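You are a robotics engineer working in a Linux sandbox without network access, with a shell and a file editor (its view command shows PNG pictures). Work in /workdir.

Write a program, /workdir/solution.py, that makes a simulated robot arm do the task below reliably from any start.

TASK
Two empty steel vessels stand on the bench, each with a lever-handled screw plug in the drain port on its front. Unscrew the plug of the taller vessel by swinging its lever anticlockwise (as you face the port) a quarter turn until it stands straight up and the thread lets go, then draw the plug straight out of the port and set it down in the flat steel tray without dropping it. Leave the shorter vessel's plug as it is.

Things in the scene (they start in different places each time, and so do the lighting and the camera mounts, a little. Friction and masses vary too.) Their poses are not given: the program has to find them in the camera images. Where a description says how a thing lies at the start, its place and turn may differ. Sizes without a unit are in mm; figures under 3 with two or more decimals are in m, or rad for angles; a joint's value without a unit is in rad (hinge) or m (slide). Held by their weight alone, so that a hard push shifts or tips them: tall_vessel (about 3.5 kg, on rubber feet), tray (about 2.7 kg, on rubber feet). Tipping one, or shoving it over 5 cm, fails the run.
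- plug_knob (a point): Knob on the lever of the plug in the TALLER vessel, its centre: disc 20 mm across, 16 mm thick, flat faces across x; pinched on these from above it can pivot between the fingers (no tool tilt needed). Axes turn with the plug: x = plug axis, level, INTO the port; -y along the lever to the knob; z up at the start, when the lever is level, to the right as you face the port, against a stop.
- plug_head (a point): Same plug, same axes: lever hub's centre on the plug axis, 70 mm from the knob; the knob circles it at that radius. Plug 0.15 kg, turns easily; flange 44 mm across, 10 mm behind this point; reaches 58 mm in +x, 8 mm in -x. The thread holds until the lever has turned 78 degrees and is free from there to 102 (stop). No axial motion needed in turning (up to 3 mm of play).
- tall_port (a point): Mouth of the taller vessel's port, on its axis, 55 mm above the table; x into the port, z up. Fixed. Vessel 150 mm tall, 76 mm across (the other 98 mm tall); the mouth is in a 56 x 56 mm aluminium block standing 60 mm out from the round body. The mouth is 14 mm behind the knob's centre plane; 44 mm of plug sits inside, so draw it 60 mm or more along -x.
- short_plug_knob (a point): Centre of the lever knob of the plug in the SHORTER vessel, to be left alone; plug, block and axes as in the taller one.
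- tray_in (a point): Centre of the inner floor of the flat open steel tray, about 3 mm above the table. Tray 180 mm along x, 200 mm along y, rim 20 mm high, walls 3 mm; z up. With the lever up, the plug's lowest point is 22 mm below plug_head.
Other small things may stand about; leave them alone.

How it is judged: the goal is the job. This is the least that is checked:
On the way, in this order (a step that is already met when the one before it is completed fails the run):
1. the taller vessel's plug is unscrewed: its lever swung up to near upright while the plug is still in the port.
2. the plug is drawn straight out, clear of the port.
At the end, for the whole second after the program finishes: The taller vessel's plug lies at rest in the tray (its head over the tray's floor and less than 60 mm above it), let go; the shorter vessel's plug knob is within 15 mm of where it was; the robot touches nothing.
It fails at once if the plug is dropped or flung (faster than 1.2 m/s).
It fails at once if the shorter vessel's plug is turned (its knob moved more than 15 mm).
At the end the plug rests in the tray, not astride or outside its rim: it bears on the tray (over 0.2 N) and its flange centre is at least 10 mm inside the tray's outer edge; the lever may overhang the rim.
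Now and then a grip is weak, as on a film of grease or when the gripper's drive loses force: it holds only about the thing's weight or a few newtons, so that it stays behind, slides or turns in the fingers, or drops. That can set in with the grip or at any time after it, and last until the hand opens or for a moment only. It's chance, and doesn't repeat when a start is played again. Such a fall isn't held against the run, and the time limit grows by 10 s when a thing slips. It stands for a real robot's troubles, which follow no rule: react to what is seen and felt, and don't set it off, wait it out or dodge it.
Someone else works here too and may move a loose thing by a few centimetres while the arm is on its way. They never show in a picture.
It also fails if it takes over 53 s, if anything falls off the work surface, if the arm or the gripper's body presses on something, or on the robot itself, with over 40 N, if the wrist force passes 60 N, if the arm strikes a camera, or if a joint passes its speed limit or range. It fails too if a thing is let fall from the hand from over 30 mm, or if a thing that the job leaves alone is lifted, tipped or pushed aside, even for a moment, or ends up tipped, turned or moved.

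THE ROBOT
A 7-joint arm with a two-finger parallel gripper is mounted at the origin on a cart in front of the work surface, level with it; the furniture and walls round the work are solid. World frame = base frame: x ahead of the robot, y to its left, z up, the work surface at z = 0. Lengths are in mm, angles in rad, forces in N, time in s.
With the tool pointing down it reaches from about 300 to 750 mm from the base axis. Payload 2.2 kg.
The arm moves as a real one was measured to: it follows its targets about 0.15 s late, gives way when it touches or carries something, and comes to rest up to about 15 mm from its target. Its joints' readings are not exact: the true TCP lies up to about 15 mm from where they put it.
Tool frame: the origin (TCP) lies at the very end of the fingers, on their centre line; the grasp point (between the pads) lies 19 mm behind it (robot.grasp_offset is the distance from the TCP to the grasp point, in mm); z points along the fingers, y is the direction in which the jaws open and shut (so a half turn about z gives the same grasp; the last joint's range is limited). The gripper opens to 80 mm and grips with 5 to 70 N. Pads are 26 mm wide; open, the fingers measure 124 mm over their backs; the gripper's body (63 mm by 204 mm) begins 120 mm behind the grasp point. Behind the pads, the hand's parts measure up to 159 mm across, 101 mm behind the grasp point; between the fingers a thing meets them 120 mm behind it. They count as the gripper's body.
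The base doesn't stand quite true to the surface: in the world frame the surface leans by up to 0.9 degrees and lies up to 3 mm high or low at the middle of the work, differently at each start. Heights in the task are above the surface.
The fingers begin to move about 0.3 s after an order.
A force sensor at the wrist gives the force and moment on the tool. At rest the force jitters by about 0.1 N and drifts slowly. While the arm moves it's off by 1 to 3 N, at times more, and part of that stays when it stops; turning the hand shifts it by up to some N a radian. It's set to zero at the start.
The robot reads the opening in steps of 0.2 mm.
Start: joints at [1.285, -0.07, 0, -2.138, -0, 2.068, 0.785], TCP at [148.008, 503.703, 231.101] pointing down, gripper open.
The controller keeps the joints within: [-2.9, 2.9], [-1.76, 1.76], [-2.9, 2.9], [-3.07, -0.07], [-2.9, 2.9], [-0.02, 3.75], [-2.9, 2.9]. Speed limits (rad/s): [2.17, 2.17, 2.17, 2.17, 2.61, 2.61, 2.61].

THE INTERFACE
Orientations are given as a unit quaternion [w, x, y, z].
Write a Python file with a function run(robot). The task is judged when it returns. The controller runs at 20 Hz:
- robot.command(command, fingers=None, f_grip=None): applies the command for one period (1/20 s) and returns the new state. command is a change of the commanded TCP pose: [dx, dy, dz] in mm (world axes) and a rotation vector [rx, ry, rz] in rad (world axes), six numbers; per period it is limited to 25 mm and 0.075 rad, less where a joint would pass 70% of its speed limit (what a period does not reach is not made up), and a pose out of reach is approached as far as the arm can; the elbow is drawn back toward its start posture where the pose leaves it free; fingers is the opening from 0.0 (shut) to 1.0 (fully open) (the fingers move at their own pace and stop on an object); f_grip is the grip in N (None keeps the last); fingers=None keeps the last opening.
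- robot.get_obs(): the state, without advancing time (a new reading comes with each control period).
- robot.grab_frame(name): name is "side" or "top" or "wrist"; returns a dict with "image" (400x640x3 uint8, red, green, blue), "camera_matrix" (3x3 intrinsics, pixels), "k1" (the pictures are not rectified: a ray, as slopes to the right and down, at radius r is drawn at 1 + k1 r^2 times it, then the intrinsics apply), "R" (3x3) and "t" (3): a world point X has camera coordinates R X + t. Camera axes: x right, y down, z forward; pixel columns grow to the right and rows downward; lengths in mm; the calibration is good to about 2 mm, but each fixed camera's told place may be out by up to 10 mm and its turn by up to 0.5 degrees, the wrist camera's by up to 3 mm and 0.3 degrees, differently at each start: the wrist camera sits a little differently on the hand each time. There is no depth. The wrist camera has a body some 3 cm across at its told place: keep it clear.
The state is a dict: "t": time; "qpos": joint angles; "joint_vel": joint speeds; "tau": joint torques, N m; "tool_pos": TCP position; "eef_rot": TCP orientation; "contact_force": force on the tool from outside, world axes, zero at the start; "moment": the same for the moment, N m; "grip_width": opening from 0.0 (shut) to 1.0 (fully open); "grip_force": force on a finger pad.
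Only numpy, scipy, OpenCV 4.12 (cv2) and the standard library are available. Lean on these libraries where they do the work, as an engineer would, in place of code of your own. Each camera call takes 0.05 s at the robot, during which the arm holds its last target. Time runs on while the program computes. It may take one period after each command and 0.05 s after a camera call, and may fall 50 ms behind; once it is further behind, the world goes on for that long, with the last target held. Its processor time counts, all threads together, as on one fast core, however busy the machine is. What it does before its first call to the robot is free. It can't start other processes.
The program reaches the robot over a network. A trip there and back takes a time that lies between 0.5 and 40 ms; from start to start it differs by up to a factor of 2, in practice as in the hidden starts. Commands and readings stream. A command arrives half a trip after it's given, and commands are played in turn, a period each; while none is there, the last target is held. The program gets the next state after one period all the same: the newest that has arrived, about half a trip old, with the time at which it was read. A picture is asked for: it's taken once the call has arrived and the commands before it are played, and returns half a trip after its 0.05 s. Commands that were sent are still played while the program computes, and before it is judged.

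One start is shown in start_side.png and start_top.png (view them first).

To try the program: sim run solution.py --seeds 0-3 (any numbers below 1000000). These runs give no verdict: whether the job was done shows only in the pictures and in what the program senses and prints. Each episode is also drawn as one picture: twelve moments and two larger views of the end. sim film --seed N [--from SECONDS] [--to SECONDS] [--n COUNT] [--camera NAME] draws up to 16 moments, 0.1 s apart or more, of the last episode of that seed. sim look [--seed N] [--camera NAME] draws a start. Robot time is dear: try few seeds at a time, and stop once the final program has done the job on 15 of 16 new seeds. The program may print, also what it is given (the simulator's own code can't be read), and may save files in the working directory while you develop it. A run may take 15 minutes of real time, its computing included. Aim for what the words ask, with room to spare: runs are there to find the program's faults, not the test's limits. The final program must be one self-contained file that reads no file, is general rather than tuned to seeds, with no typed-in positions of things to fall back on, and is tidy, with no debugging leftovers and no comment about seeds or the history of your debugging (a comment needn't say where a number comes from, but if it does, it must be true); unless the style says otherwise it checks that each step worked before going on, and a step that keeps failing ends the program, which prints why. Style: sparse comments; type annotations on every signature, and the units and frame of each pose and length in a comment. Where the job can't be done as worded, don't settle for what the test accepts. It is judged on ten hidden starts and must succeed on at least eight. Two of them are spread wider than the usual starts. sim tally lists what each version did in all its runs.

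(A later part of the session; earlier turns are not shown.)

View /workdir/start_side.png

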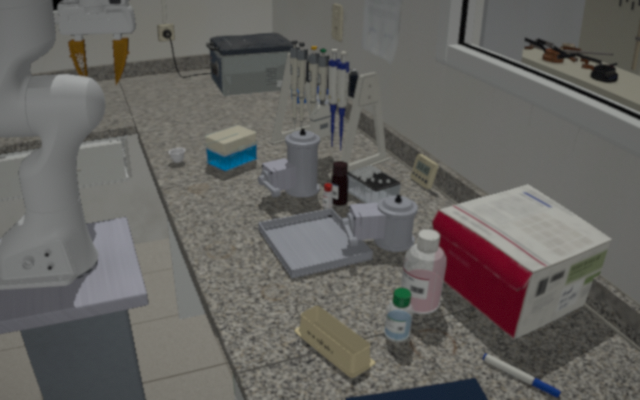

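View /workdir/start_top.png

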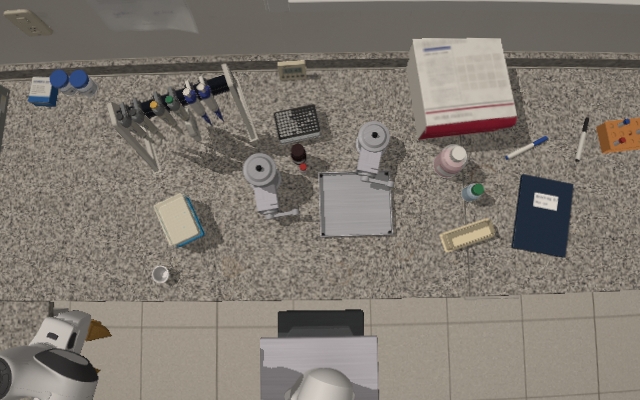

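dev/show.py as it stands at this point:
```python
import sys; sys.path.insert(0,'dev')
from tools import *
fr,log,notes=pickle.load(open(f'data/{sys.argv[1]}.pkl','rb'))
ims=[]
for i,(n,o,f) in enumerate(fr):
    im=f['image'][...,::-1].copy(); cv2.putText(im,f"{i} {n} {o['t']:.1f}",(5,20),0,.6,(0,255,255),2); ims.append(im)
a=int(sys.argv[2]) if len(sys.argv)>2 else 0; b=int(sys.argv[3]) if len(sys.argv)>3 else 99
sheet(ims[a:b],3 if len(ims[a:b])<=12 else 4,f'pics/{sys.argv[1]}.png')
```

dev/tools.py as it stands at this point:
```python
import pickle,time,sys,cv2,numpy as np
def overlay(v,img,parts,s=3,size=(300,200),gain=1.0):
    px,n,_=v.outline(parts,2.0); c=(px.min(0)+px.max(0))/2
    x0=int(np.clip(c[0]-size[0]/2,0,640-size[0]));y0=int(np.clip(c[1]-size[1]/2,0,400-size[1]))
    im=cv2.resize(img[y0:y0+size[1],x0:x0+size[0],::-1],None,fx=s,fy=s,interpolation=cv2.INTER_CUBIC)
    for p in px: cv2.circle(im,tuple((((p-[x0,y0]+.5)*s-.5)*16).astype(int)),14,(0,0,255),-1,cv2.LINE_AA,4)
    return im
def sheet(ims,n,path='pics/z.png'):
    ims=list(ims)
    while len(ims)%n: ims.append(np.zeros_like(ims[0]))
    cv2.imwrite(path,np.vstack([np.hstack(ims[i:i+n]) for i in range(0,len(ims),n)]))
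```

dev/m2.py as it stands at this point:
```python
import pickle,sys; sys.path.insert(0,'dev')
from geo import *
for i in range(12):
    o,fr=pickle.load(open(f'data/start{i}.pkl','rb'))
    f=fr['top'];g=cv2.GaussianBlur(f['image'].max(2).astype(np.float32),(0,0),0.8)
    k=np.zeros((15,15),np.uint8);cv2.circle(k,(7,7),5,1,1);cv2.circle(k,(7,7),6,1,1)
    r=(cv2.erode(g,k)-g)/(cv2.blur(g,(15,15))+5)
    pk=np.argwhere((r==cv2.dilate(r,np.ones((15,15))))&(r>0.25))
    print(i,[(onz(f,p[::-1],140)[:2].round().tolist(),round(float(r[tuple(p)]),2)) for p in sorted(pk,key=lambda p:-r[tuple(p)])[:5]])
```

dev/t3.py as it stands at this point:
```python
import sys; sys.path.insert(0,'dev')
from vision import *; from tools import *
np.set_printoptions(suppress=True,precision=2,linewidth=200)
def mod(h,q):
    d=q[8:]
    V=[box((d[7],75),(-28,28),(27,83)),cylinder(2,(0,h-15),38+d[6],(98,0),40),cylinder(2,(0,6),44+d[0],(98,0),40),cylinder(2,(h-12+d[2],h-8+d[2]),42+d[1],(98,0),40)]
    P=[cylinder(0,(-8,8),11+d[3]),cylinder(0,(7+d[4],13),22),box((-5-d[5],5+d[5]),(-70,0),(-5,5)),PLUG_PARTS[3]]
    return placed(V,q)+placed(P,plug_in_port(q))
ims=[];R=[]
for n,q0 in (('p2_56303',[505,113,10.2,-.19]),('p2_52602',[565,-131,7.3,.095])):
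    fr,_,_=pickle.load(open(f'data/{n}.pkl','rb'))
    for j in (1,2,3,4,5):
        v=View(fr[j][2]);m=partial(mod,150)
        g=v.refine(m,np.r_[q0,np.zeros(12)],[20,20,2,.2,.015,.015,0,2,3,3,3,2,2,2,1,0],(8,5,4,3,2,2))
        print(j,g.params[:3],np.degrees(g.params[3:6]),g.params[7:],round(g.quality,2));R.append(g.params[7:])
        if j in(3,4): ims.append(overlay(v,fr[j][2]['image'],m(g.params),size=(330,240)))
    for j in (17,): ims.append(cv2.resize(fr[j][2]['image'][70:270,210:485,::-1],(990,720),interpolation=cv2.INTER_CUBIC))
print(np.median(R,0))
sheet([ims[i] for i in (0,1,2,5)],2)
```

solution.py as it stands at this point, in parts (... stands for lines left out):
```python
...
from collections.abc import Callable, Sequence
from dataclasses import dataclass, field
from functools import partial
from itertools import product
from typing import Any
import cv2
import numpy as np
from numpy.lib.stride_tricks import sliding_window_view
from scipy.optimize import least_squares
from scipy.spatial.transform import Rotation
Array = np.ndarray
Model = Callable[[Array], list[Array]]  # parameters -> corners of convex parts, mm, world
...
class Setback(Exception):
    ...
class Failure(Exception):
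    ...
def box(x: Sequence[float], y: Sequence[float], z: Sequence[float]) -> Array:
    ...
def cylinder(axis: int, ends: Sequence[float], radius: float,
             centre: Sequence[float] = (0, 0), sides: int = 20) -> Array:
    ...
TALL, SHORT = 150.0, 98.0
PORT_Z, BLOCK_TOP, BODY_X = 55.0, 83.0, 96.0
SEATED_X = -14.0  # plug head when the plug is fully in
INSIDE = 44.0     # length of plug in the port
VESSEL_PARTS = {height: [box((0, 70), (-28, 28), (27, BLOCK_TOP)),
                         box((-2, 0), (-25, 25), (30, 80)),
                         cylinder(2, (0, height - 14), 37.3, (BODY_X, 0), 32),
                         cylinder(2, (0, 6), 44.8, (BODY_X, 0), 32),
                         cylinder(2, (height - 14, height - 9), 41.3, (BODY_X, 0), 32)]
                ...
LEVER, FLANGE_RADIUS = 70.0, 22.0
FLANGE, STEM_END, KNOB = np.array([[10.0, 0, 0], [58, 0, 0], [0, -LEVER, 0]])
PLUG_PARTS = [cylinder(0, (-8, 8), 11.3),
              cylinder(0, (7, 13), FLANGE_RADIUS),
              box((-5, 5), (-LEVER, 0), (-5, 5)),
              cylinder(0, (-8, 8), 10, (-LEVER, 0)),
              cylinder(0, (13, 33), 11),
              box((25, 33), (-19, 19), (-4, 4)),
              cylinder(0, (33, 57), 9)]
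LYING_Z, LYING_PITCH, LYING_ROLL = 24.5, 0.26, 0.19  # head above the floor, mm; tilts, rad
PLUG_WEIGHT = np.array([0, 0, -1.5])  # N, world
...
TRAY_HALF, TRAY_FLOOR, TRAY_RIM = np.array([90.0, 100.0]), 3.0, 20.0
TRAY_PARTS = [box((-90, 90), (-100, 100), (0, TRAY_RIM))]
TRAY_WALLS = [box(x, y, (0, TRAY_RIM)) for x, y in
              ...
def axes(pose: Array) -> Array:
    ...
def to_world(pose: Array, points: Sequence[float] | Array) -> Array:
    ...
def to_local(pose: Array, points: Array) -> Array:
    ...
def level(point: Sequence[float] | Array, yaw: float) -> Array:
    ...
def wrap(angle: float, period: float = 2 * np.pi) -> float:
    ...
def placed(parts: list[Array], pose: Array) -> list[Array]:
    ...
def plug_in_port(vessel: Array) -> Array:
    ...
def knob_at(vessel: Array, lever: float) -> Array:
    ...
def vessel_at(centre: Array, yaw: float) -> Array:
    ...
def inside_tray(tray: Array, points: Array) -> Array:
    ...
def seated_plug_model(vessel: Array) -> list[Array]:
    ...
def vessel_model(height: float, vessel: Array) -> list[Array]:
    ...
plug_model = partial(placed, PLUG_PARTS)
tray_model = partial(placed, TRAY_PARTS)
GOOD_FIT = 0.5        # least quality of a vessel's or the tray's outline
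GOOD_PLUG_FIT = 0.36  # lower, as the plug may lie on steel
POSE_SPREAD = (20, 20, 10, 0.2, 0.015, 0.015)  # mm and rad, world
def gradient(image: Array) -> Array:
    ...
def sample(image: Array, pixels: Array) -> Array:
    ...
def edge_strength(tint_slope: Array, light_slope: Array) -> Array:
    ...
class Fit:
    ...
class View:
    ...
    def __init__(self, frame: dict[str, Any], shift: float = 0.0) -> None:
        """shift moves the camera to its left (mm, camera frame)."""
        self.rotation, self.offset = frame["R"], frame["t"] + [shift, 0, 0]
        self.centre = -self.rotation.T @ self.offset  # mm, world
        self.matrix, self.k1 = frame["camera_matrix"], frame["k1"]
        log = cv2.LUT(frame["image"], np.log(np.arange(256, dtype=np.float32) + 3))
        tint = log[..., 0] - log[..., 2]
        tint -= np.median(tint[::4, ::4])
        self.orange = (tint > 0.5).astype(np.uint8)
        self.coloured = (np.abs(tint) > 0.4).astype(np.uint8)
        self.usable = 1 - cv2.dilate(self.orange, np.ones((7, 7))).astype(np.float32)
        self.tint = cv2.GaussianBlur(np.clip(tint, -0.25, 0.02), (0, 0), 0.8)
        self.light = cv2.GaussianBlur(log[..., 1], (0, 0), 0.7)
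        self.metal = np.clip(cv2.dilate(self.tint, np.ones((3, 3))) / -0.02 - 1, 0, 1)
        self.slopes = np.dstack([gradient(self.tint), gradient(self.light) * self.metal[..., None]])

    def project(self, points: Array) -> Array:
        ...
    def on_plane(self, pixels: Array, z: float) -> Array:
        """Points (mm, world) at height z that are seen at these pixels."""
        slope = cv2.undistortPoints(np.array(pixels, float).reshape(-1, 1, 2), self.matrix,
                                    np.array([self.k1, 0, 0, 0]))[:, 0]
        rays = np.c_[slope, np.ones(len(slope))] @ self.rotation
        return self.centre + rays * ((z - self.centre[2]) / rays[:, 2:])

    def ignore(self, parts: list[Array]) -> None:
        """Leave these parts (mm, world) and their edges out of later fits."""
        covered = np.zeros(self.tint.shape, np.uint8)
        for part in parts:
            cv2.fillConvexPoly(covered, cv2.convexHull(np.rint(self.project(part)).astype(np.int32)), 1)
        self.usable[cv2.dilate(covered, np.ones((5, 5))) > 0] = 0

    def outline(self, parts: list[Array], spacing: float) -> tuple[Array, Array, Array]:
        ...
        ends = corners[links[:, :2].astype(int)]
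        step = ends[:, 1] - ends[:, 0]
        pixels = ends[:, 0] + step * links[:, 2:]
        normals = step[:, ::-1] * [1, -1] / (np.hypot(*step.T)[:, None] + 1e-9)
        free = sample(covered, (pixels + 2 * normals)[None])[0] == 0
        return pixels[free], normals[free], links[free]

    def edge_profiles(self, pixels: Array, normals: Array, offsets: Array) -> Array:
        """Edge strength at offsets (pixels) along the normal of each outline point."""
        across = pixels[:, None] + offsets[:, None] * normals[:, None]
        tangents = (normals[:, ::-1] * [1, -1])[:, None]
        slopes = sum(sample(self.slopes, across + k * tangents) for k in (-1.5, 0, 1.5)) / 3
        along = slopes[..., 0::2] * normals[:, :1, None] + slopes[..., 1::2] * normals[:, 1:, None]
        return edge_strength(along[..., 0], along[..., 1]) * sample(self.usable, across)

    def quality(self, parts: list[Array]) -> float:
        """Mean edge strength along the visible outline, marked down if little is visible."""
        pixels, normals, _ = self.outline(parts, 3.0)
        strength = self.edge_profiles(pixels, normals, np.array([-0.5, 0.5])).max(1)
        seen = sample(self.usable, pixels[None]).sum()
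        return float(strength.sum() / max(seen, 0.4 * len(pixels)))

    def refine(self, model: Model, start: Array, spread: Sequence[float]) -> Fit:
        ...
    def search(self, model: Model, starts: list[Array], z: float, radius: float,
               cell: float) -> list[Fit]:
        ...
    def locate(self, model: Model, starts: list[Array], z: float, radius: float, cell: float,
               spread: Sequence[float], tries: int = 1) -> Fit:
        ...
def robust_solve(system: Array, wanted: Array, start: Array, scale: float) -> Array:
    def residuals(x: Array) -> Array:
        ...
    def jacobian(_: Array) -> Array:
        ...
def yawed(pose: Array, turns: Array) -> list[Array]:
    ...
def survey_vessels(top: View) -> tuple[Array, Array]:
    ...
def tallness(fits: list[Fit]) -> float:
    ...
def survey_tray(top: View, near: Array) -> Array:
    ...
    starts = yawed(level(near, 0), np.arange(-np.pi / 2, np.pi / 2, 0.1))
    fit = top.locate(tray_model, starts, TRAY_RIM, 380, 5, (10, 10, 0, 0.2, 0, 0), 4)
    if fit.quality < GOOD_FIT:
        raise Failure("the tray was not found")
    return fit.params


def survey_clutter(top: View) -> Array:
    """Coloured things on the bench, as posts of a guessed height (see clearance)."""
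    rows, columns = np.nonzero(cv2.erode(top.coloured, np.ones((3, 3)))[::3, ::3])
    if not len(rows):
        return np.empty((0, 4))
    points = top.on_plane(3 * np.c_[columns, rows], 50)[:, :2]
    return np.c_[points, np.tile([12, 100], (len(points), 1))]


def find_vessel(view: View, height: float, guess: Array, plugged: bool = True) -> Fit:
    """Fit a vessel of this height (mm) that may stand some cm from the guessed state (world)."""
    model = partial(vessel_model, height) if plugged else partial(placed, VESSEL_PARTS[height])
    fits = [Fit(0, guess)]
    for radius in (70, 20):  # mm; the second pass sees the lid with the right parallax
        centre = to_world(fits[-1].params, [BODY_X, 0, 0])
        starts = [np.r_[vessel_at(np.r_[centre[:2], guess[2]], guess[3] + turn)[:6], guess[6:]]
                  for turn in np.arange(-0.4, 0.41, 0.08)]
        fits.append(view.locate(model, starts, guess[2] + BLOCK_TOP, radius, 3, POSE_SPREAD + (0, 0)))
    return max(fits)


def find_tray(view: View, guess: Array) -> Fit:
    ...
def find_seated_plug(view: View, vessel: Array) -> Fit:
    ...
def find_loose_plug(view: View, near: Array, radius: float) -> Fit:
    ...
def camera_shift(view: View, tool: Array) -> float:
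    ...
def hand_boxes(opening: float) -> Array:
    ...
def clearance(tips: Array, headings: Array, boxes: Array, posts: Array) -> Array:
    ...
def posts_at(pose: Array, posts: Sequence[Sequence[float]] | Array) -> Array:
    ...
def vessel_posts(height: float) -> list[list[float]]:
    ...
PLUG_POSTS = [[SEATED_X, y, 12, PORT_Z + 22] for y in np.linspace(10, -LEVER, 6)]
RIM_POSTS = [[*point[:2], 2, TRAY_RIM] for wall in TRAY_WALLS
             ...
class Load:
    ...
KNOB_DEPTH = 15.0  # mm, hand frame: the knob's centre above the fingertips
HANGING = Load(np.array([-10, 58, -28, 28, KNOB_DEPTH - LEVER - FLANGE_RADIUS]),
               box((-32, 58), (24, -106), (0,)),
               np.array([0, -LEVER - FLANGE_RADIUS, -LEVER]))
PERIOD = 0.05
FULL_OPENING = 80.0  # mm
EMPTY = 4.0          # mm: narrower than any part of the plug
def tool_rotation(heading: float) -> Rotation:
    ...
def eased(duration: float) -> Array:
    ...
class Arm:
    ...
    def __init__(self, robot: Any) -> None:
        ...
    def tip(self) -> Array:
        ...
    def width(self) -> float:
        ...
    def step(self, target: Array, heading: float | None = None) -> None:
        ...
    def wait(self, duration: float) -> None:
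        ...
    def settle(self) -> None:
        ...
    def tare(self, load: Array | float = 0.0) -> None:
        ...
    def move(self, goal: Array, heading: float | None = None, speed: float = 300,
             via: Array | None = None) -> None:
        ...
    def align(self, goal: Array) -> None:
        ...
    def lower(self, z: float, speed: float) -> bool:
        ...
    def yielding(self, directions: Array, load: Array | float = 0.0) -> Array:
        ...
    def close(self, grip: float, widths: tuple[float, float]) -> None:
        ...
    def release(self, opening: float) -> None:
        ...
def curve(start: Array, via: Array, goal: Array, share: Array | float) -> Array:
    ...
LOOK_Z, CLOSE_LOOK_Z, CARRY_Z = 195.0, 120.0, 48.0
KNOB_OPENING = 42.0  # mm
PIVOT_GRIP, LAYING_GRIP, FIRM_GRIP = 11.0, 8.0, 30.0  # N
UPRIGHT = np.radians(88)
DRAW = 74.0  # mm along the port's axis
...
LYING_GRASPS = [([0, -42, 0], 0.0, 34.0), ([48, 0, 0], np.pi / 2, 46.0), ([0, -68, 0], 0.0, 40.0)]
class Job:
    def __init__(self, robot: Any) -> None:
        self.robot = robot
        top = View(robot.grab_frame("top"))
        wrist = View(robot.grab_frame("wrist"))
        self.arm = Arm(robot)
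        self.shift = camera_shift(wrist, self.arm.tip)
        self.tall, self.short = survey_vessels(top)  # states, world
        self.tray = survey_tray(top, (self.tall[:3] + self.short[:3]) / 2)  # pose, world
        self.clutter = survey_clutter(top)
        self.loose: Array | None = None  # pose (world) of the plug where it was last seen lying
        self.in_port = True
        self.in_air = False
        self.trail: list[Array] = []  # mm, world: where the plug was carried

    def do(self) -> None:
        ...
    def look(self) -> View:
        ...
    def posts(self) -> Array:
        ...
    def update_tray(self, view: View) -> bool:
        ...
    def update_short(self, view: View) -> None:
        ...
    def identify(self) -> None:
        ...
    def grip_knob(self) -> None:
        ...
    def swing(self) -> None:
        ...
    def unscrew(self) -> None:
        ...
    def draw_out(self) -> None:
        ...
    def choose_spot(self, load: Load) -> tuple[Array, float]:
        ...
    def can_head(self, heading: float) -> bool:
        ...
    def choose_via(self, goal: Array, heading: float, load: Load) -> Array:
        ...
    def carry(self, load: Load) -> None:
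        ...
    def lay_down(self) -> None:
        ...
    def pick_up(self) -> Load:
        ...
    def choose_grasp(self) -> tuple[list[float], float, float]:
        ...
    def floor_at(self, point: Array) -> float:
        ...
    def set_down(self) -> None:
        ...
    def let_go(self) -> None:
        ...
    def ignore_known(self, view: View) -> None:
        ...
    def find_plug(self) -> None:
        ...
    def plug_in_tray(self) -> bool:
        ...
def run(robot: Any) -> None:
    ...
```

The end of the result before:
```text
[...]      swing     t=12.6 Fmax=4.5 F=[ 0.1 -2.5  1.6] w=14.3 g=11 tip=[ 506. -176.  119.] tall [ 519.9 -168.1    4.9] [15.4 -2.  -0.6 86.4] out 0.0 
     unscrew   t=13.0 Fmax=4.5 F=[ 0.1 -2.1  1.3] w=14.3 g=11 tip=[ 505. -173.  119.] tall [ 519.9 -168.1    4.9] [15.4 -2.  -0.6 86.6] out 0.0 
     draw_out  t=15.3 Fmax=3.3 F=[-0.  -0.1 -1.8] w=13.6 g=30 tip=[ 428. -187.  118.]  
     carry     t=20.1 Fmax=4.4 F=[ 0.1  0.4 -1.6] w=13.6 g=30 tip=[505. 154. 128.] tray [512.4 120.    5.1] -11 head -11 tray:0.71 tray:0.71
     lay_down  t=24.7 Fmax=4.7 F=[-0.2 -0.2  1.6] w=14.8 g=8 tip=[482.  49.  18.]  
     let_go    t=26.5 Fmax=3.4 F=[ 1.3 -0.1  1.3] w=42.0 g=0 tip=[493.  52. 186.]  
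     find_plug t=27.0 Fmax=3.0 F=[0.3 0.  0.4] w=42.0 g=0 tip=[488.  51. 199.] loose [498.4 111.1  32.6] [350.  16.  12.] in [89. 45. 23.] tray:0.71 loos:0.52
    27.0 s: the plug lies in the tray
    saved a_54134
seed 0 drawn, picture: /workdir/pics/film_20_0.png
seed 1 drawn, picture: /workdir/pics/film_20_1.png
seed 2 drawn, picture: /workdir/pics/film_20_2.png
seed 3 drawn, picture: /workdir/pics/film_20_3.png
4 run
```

```bash
cd /workdir; python3 dev/show.py a_54827 2 11
```

View /workdir/pics/a_54827.png

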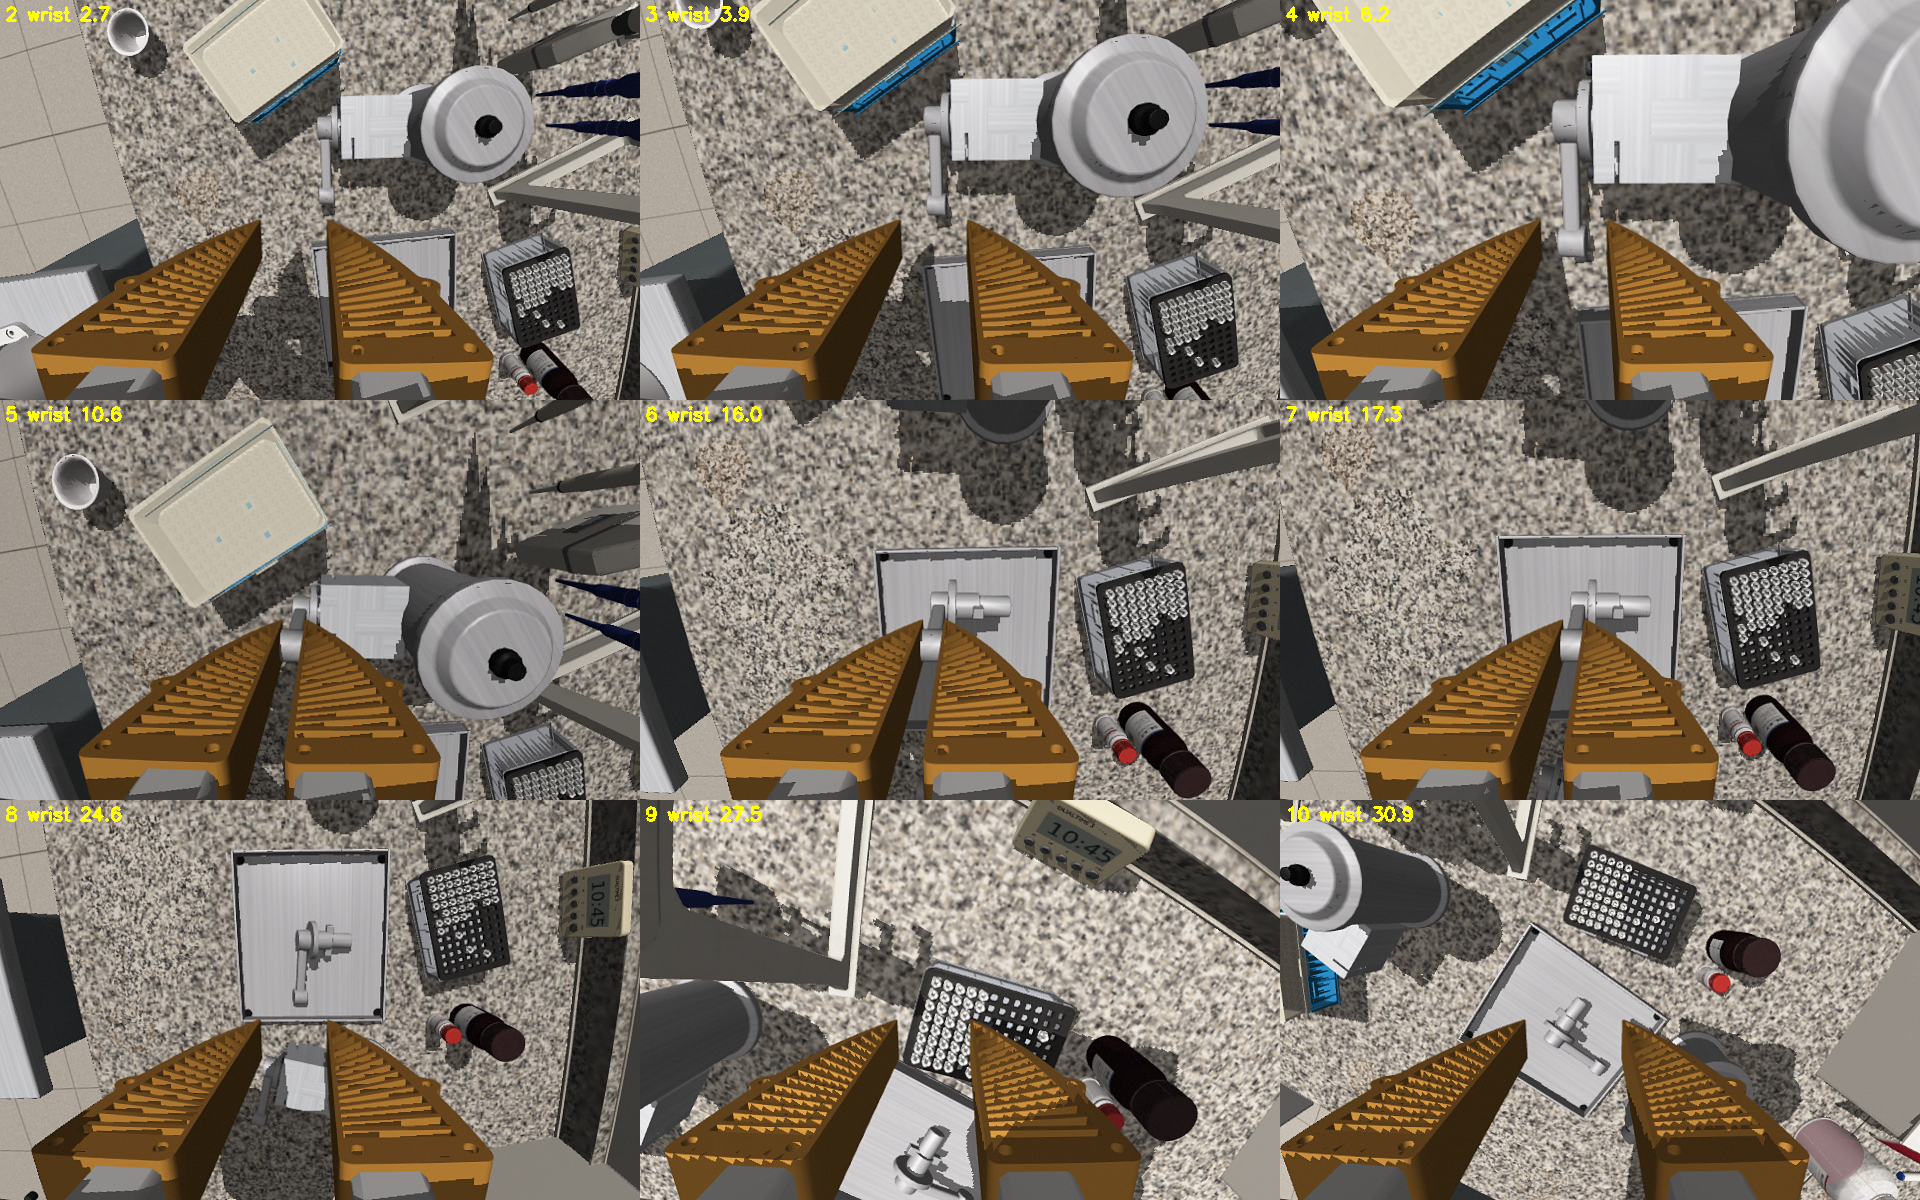

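```bash
cd /workdir; cat > dev/lg.py <<'E'
import pickle,sys,numpy as np
np.set_printoptions(suppress=True,precision=1,linewidth=200)
fr,log,notes=pickle.load(open(f'data/{sys.argv[1]}.pkl','rb'))
c=np.cumsum([l[0][:3] for l in log],0)+fr[0][1]['tool_pos']
for i,(cmd,fi,g,o) in enumerate(log):
    if float(sys.argv[2])<=o['t']<=float(sys.argv[3]) and i%int(sys.argv[4])==0: print(round(o['t'],2),o['tool_pos'],o['tool_pos']-c[i],o['contact_force'],round(o['grip_width']*80,1),round(o['grip_force'],1),g)
E
python3 dev/lg.py a_54827 10.5 15 3; echo;  python3 dev/lg.py a_52602 19.3 24.5 3; sim film --seed 2 --from 11.5 --to 14.5 --n 6 --camera wrist
```

```text
10.77 [515.2 292.1 124.3] [-0.5 -1.6  0.2] [-0.2 -3.2  1.2] 13.8 30.0 30.0
10.92 [515.2 292.  124.3] [ 1.9 -1.3 -0.5] [-0.5 -3.   1.5] 13.8 30.0 30.0
11.07 [515.1 291.9 124.2] [ 6.4 -1.1 -1.3] [-0.2 -3.1  1.5] 13.8 30.0 30.0
11.22 [514.3 292.6 124.1] [12.1 -0.6 -2.1] [ 0.5 -3.   1.7] 13.8 30.0 30.0
11.37 [511.8 293.7 123.7] [17.3  0.4 -3.4] [ 0.9 -4.   1.9] 13.8 30.0 30.0
11.52 [505.1 294.6 123.8] [19.3  1.1 -4.3] [ 1.3 -3.   0.7] 13.8 30.0 30.0
11.67 [494.3 296.  123.8] [17.4  2.  -4.8] [ 1.2 -0.8 -1.1] 13.6 30.0 30.0
11.82 [483.  297.1 123.8] [15.   2.  -4.9] [ 0.6 -1.3 -0.1] 13.6 30.0 30.0
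11.97 [472.7 297.6 123.9] [12.9  1.5 -4.9] [ 0.3  0.8 -0.5] 13.6 30.0 30.0
12.12 [462.9 298.8 123.8] [10.3  1.7 -5. ] [ 0.4  0.1 -2.6] 13.6 30.0 30.0
12.27 [455.  298.6 124.1] [ 8.2  0.8 -4.7] [ 1.8 -2.2 -1.4] 13.6 30.0 30.0
12.42 [449.9 296.6 124.7] [ 6.9 -1.7 -4.1] [ 1.5 -1.8 -1.2] 13.6 30.0 30.0
12.57 [445.8 295.8 125. ] [ 4.1 -2.4 -3.8] [ 2.3 -2.5 -2. ] 13.6 30.0 30.0
12.72 [444.1 295.3 125.1] [ 2.4 -2.9 -3.7] [ 2.1 -2.8 -1.3] 13.6 30.0 30.0
12.87 [443.9 295.2 125.1] [ 2.2 -3.  -3.7] [ 1.9 -2.4 -1.3] 13.6 30.0 30.0
13.02 [443.9 295.2 125.1] [  2.2  -3.  -10. ] [ 2.  -2.6 -1.9] 13.6 30.0 30.0
13.17 [444.4 296.  127.5] [  2.9  -1.9 -11.2] [ 1.3 -2.8 -2.6] 13.6 30.0 30.0
13.32 [445.8 297.1 132.6] [ 6.6  2.9 -6. ] [ 2.  -2.2 -2.2] 13.6 30.0 30.0
13.47 [444.2 295.6 133.7] [ 9.1  9.2 -5. ] [ 1.9 -1.7 -1.4] 13.6 30.0 30.0
13.62 [439.2 290.7 133.1] [ 8.9 15.6 -5.5] [ 0.7 -0.7 -0.8] 13.6 30.0 30.0
13.77 [432.6 281.1 133. ] [ 6.2 20.  -5.7] [ 0.   0.5 -2.2] 13.6 30.0 30.0
13.92 [427.4 266.6 133.6] [ 2.7 21.7 -5.1] [ 0.4  0.6 -1. ] 13.6 30.0 30.0
14.07 [424.5 248.9 134.3] [-1.7 21.9 -4.3] [ 0.8 -0.2 -1.1] 13.6 30.0 30.0
14.22 [424.6 230.2 134.9] [-7.2 22.1 -3.7] [-1.2  0.1 -2.2] 13.6 30.0 30.0
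14.37 [429.1 211.2 135.4] [-12.5  22.4  -3.2] [ 0.8 -0.5 -1.8] 13.6 30.0 30.0
14.52 [438.1 191.5 135.9] [-17.4  21.7  -2.8] [-0.4 -0.1 -2.9] 13.6 30.0 30.0
14.67 [448.7 171.3 136.4] [-23.9  19.7  -2.2] [ 0.5  1.3 -0.4] 13.6 30.0 30.0
14.82 [462.  151.9 139.1] [-29.7  17.2   0.4] [-1.3 -0.1 -2.1] 13.6 30.0 30.0
14.97 [481.  134.7 141.1] [-30.2  14.9   2.4] [-2.3 -1.2 -0.1] 13.6 30.0 30.0

19.43 [461.5 143.7 135.6] [-7.9  0.3 12.1] [ 0.8  0.1 -0.8] 13.6 30.0 30.0
19.58 [461.7 143.4 128.3] [-7.6  0.1 16.9] [ 0.1 -0.4 -0.6] 13.6 30.0 30.0
19.73 [462.5 144.2 112.9] [-6.9  0.9  1.6] [ 0.1 -0.2 -2.3] 13.6 30.0 30.0
19.88 [463.2 144.4 106.9] [-6.2  1.  -4.4] [ 0.5  0.  -2.2] 13.6 30.0 30.0
20.03 [463.9 144.7 107.2] [-5.5  1.4 -4.1] [ 0.2  0.1 -1.3] 13.6 30.0 30.0
20.18 [463.9 144.8 107.2] [-5.5  1.4 -1.6] [ 0.2  0.1 -1.5] 13.6 30.0 30.0
20.33 [463.9 144.7 107.2] [-5.5  1.4  2.1] [ 0.2  0.1 -1.6] 13.6 30.0 30.0
20.48 [464.  144.7 106.6] [-5.4  1.3  5.2] [ 0.5  0.1 -1.6] 13.6 30.0 30.0
20.63 [464.  144.6 102.9] [-5.4  1.3  5.3] [ 0.  -0.4 -1.1] 13.6 30.0 30.0
20.78 [463.9 144.6  98.3] [-5.5  1.3  4.5] [ 0.1 -0.2 -0.9] 13.6 30.0 30.0
20.93 [464.1 144.7  94.4] [-5.3  1.3  4.3] [ 0.3 -0.1 -1.5] 13.6 30.0 30.0
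21.08 [464.8 144.6  92.2] [-4.6  1.2  0.9] [-0.2 -0.4  3.2] 13.6 30.0 30.0
21.23 [465.2 144.4  92. ] [-4.2  1.1  0.6] [ 0.4 -0.1  0.2] 14.8 8.0 8.0
21.38 [465.2 144.7  92. ] [-4.2  1.3  0.6] [ 0.4 -0.1  0.5] 14.8 8.0 8.0
21.53 [465.2 144.6  92. ] [-4.4  2.9  0.6] [0.1 0.1 0.7] 14.8 8.0 8.0
21.68 [465.6 143.5  92. ] [-4.6  6.6  0.8] [0.6 0.5 0.1] 14.8 8.0 8.0
21.83 [466.5 139.7  91.8] [-4.5 10.1  1.3] [0.4 0.8 0.5] 14.8 8.0 8.0
21.98 [467.8 133.2  91.4] [-4.3 13.   2.4] [-0.3  0.1  0.8] 14.8 8.0 8.0
22.13 [469.4 125.2  90.6] [-3.9 15.7  4.4] [0.6 1.5 1.6] 14.8 8.0 8.0
22.28 [470.9 115.   88.9] [-3.8 17.1  7.1] [0.7 1.1 3. ] 14.8 8.0 8.0
22.43 [471.4 102.4  85.6] [-4.6 16.2  9.8] [0.8 0.6 2.1] 14.8 8.0 8.0
22.58 [471.9  90.1  80.6] [-5.3 14.9 12.2] [1.6 1.3 3.3] 14.8 8.0 8.0
22.73 [472.9  78.4  73.8] [-5.4 12.9 14. ] [ 0.3 -1.3  2.9] 14.8 8.0 8.0
22.88 [474.   67.5  65.5] [-5.3 10.4 14.8] [ 0.3 -0.   2.7] 14.8 8.0 8.0
23.03 [474.9  59.   55.9] [-5.2  8.4 14.2] [ 0.4 -0.   1.9] 14.8 8.0 8.0
23.18 [475.7  52.5  46.2] [-5.   6.6 12.8] [ 1.2 -0.2  1.9] 14.8 8.0 8.0
23.33 [476.2  47.6  37.2] [-4.8  5.  11. ] [-0.9  0.1  1.9] 14.8 8.0 8.0
23.48 [476.7  44.1  29.7] [-4.5  3.5  8.7] [ 0.1 -0.6  1.1] 14.8 8.0 8.0
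23.63 [477.   41.9  24. ] [-4.3  2.3  6. ] [-0.4 -0.5  1.1] 14.8 8.0 8.0
23.78 [477.2  40.8  20.5] [-4.1  1.3  3.1] [ 0.3 -0.4  1.5] 14.8 8.0 8.0
23.93 [477.4  40.5  19.5] [-4.   1.   2.2] [ 0.2 -0.2  1.3] 14.8 8.0 8.0
24.08 [477.4  40.5  19.5] [-3.9  1.   2.2] [0.2 0.  1.4] 14.8 8.0 8.0
24.23 [477.5  40.4  19.5] [-3.9  1.   2.2] [0.1 0.2 1.4] 14.8 8.0 8.0
24.38 [477.5  40.4  19.5] [-3.9  1.   2.2] [0.1 0.4 1.1] 14.8 8.0 8.0
picture: /workdir/pics/part_0_2.png
```

```bash
cd /workdir; python3 - <<'E'
s=open('solution.py').read()
def rep(a,b):
    global s
    assert s.count(a)==1,(s.count(a),a)
    s=s.replace(a,b)
rep('''        self.coloured = (np.abs(tint) > 0.4).astype(np.uint8)
''','')
rep('''    def edge_profiles(self, pixels: Array, normals: Array, offsets: Array) -> Array:
        """Edge strength at offsets (pixels) along the normal of each outline point."""
''','''    def edge_profiles(self, pixels: Array, normals: Array, offsets: Array) -> Array:
        """Edge strength at offsets (pixels) along the normal of each outline point."""
''')
rep('''        """Mean edge strength along the visible outline, marked down if little is visible."""
        pixels, normals, _ = self.outline(parts, 3.0)
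        strength = self.edge_profiles(pixels, normals, np.array([-0.5, 0.5])).max(1)
''','''        """How far the visible outline stands out from the edges just outside it; marked down if
        little of it is visible."""
        pixels, normals, _ = self.outline(parts, 3.0)
        profiles = self.edge_profiles(pixels, normals, np.array([-0.5, 0.5, 3, 4, 5]))
        strength = (profiles[:, :2].max(1) - profiles[:, 2:].mean(1)) * sample(self.usable, pixels[None])[0]
''')
a=s.index("def survey_clutter");b=s.index("def find_vessel")
s=s[:a]+'''def survey_clutter(top: View, known: list[Array]) -> Array:
    """Whatever is neither speckled bench nor a known part (mm, world), as posts of a guessed
    height (see clearance)."""
    top.ignore(known, 9)
    speckle = cv2.blur(np.abs(cv2.Laplacian(top.light, -1)), (5, 5))
    other = (speckle < 0.3 * np.median(speckle)) | (cv2.medianBlur(top.tint, 5) < -0.04)
    other = (other & (top.usable > 0)).astype(np.uint8) | top.orange
    rows, columns = np.nonzero(cv2.morphologyEx(other, cv2.MORPH_OPEN, np.ones((4, 4)))[::4, ::4])
    points = top.on_plane(4 * np.c_[columns, rows], 50)[:, :2]
    return np.c_[points, np.tile([9, 100], (len(points), 1))]


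'''+s[b:]
rep('''    def ignore(self, parts: list[Array]) -> None:
        """Leave these parts (mm, world) and their edges out of later fits."""''','''    def ignore(self, parts: list[Array], width: int = 5) -> None:
        """Leave these parts (mm, world) and a band (pixels) on their edges out of later fits."""''')
rep("cv2.dilate(covered, np.ones((5, 5)))","cv2.dilate(covered, np.ones((width, width)))")
rep("self.clutter = survey_clutter(top)","""self.clutter = survey_clutter(top, vessel_model(TALL, self.tall)
                                      + vessel_model(SHORT, self.short) + tray_model(self.tray))""")
open('solution.py','w').write(s)
E
cat > dev/t5.py <<'E'
import sys; sys.path.insert(0,'dev'); sys.path.insert(0,'.')
import solution; from solution import *; from tools import *
np.set_printoptions(suppress=True,precision=2,linewidth=200)
solution.GOOD_FIT=0.35
ims=[]
for i in range(12):
    o,fr=pickle.load(open(f'data/start{i}.pkl','rb'))
    top=View(fr['top']);t,s=survey_vessels(top);tr=survey_tray(top,(t[:3]+s[:3])/2)
    print(i,t[:2],[round(top.quality(p),2) for p in (vessel_model(TALL,t),vessel_model(SHORT,s),tray_model(tr))],round(camera_shift(View(fr['wrist']),o['tool_pos']),1))
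    c=survey_clutter(top,vessel_model(TALL,t)+vessel_model(SHORT,s)+tray_model(tr))
    im=fr['top']['image'][...,::-1].copy()
    for p in top.project(np.c_[c[:,:2],np.full(len(c),50)]): cv2.circle(im,tuple(p.round().astype(int)),1,(0,0,255),-1)
    ims.append(im[40:330,90:570])
sheet(ims,4)
for n in ('a_56303','a_52602','a_54827','a_54134'):
    fr,log,notes=pickle.load(open(f'data/{n}.pkl','rb'))
    nt=[x for x in notes if x[0]=='find_plug'][0];_,_,k,tall,short,tray,loose,shift,trail=nt
    v=View(fr[k-1][2],shift); v.ignore(placed(VESSEL_PARTS[TALL],tall)+vessel_model(SHORT,short)+placed(TRAY_WALLS,tray))
    f=find_loose_plug(v,tray[:3]+[0,0,3],130);print(n,f)
    v.ignore(plug_model(f.params),9)
    print('  false',[ (lambda f:(round(f.quality,2),f.params[:2].round()))(find_loose_plug(v,tray[:3]+[dx,dy,3],130)) for dx,dy in ((0,0),(150,0),(-150,0),(0,150))])
    tl=[x for x in notes if x[0]=='identify'][0][3]
    print('  vessel',[round(find_vessel(View(fr[j][2],shift),h,tl).quality,2) for j in (2,3) for h in (TALL,SHORT)],[round(View(fr[j][2],shift).refine(partial(vessel_model,TALL),np.r_[tl[:6],a,0],POSE_SPREAD+(.2*a,0)).quality,2) for j,a in ((4,0),(5,1.52))],'tray',find_tray(View(fr[6][2],shift),tray).quality)
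E
python3 dev/t5.py
```

View /workdir/pics/z.png

```text
0 [508.39 117.19] [0.56, 0.54, 0.64] 0.7
1 [ 557.27 -112.19] [0.58, 0.57, 0.68] -2.7
2 [537.67 296.14] [0.55, 0.54, 0.64] 0.1
3 [ 514.5  -171.88] [0.54, 0.58, 0.6] -0.4
4 [520.94 293.66] [0.62, 0.65, 0.7] -0.4
5 [ 562.01 -147.73] [0.64, 0.66, 0.68] 0.5
6 [435.4  188.59] [0.53, 0.54, 0.56] 0.4
7 [499.54 -33.38] [0.56, 0.44, 0.57] -1.1
8 [486.64 217.64] [0.57, 0.65, 0.73] -1.1
9 [ 648.93 -196.87] [0.59, 0.62, 0.68] 0.0
10 [506.91 154.32] [0.57, 0.53, 0.65] -2.1
11 [513.13 185.45] [0.56, 0.51, 0.61] 0.9
a_56303 Fit(quality=0.3279284807597676, params=array([535.95, -97.1 ,  36.48,   6.09,   0.28,   0.2 ]))
  false [(0.16, array([ 619., -100.])), (0.27, array([710.,  -1.])), (0.26, array([265., -94.])), (0.18, array([688.,  49.]))]
  vessel [0.58, 0.45, 0.6, 0.43] [0.59, 0.51] tray 0.6815340889196302
a_52602 Fit(quality=0.33289515647212, params=array([476.16, 103.82,  33.88,   0.09,   0.27,   0.17]))
  false [(0.14, array([454., 162.])), (0.3, array([707.,  89.])), (0.29, array([263.,  99.])), (0.15, array([423., 154.]))]
  vessel [0.65, 0.45, 0.62, 0.42] [0.58, 0.63] tray 0.6361734697089422
a_54827 Fit(quality=0.3044816198663268, params=array([568.82,  33.92,  33.6 ,  -0.08,   0.19,   0.1 ]))
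  false [(0.26, array([702.,  75.])), (0.25, array([702.,  75.])), (0.26, array([298.,  79.])), (0.21, array([701.,  81.]))]
  vessel [0.66, 0.48, 0.65, 0.45] [0.6, 0.67] tray 0.6542330997290002
a_54134 Fit(quality=0.2873495410013077, params=array([498.6 , 110.84,  31.84,  -0.16,   0.29,   0.2 ]))
  false [(0.15, array([414.,  37.])), (0.23, array([710.,  97.])), (0.27, array([271.,  87.])), (0.15, array([475., 137.]))]
  vessel [0.62, 0.44, 0.59, 0.41] [0.55, 0.55] tray 0.6180903840546915
```

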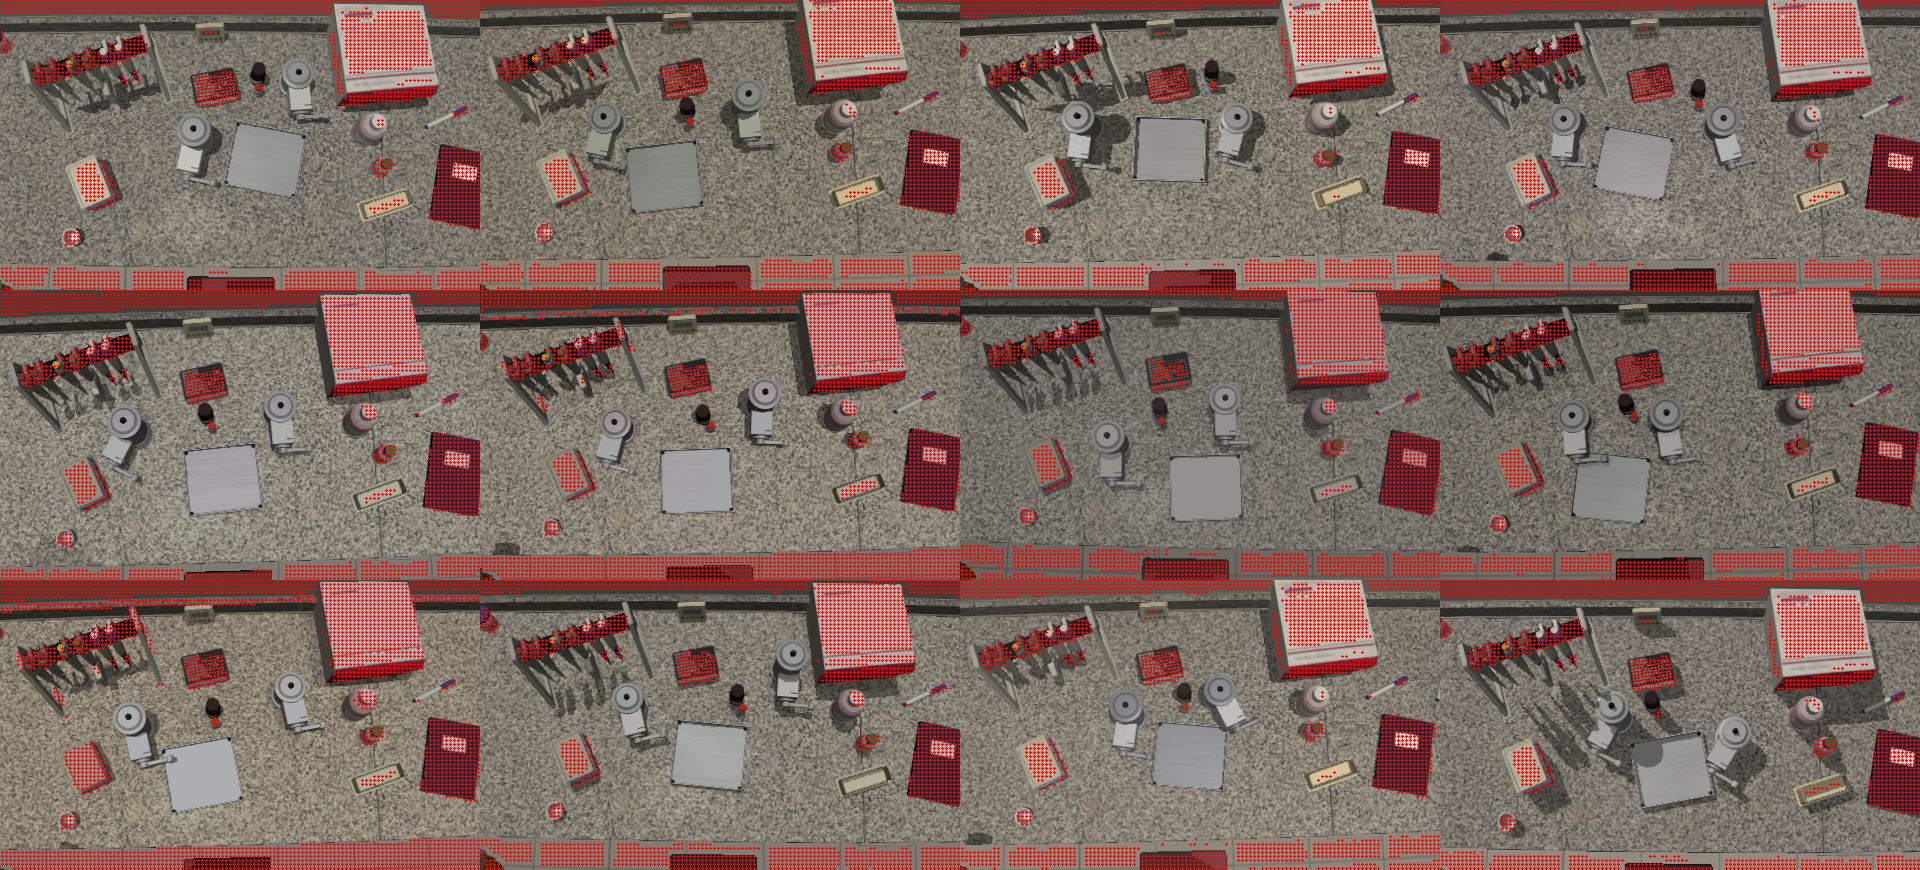

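```bash
cd /workdir; cat > dev/t6.py <<'E'
import sys; sys.path.insert(0,'dev'); sys.path.insert(0,'.')
import solution; from solution import *; from tools import *
solution.GOOD_FIT=0.35
ims=[]
for i in (2,4):
    o,fr=pickle.load(open(f'data/start{i}.pkl','rb'))
    top=View(fr['top']);t,s=survey_vessels(top);t[6:]=1.57,62
    ims.append(overlay(top,fr['top']['image'],seated_plug_model(t),6,(130,100)))
    ims.append(overlay(View(fr['side']),fr['side']['image'],seated_plug_model(t),6,(130,100)))
sheet(ims,2)
E
python3 dev/t6.py
```

View /workdir/pics/z.png

View /workdir/pics/part_0_2.png

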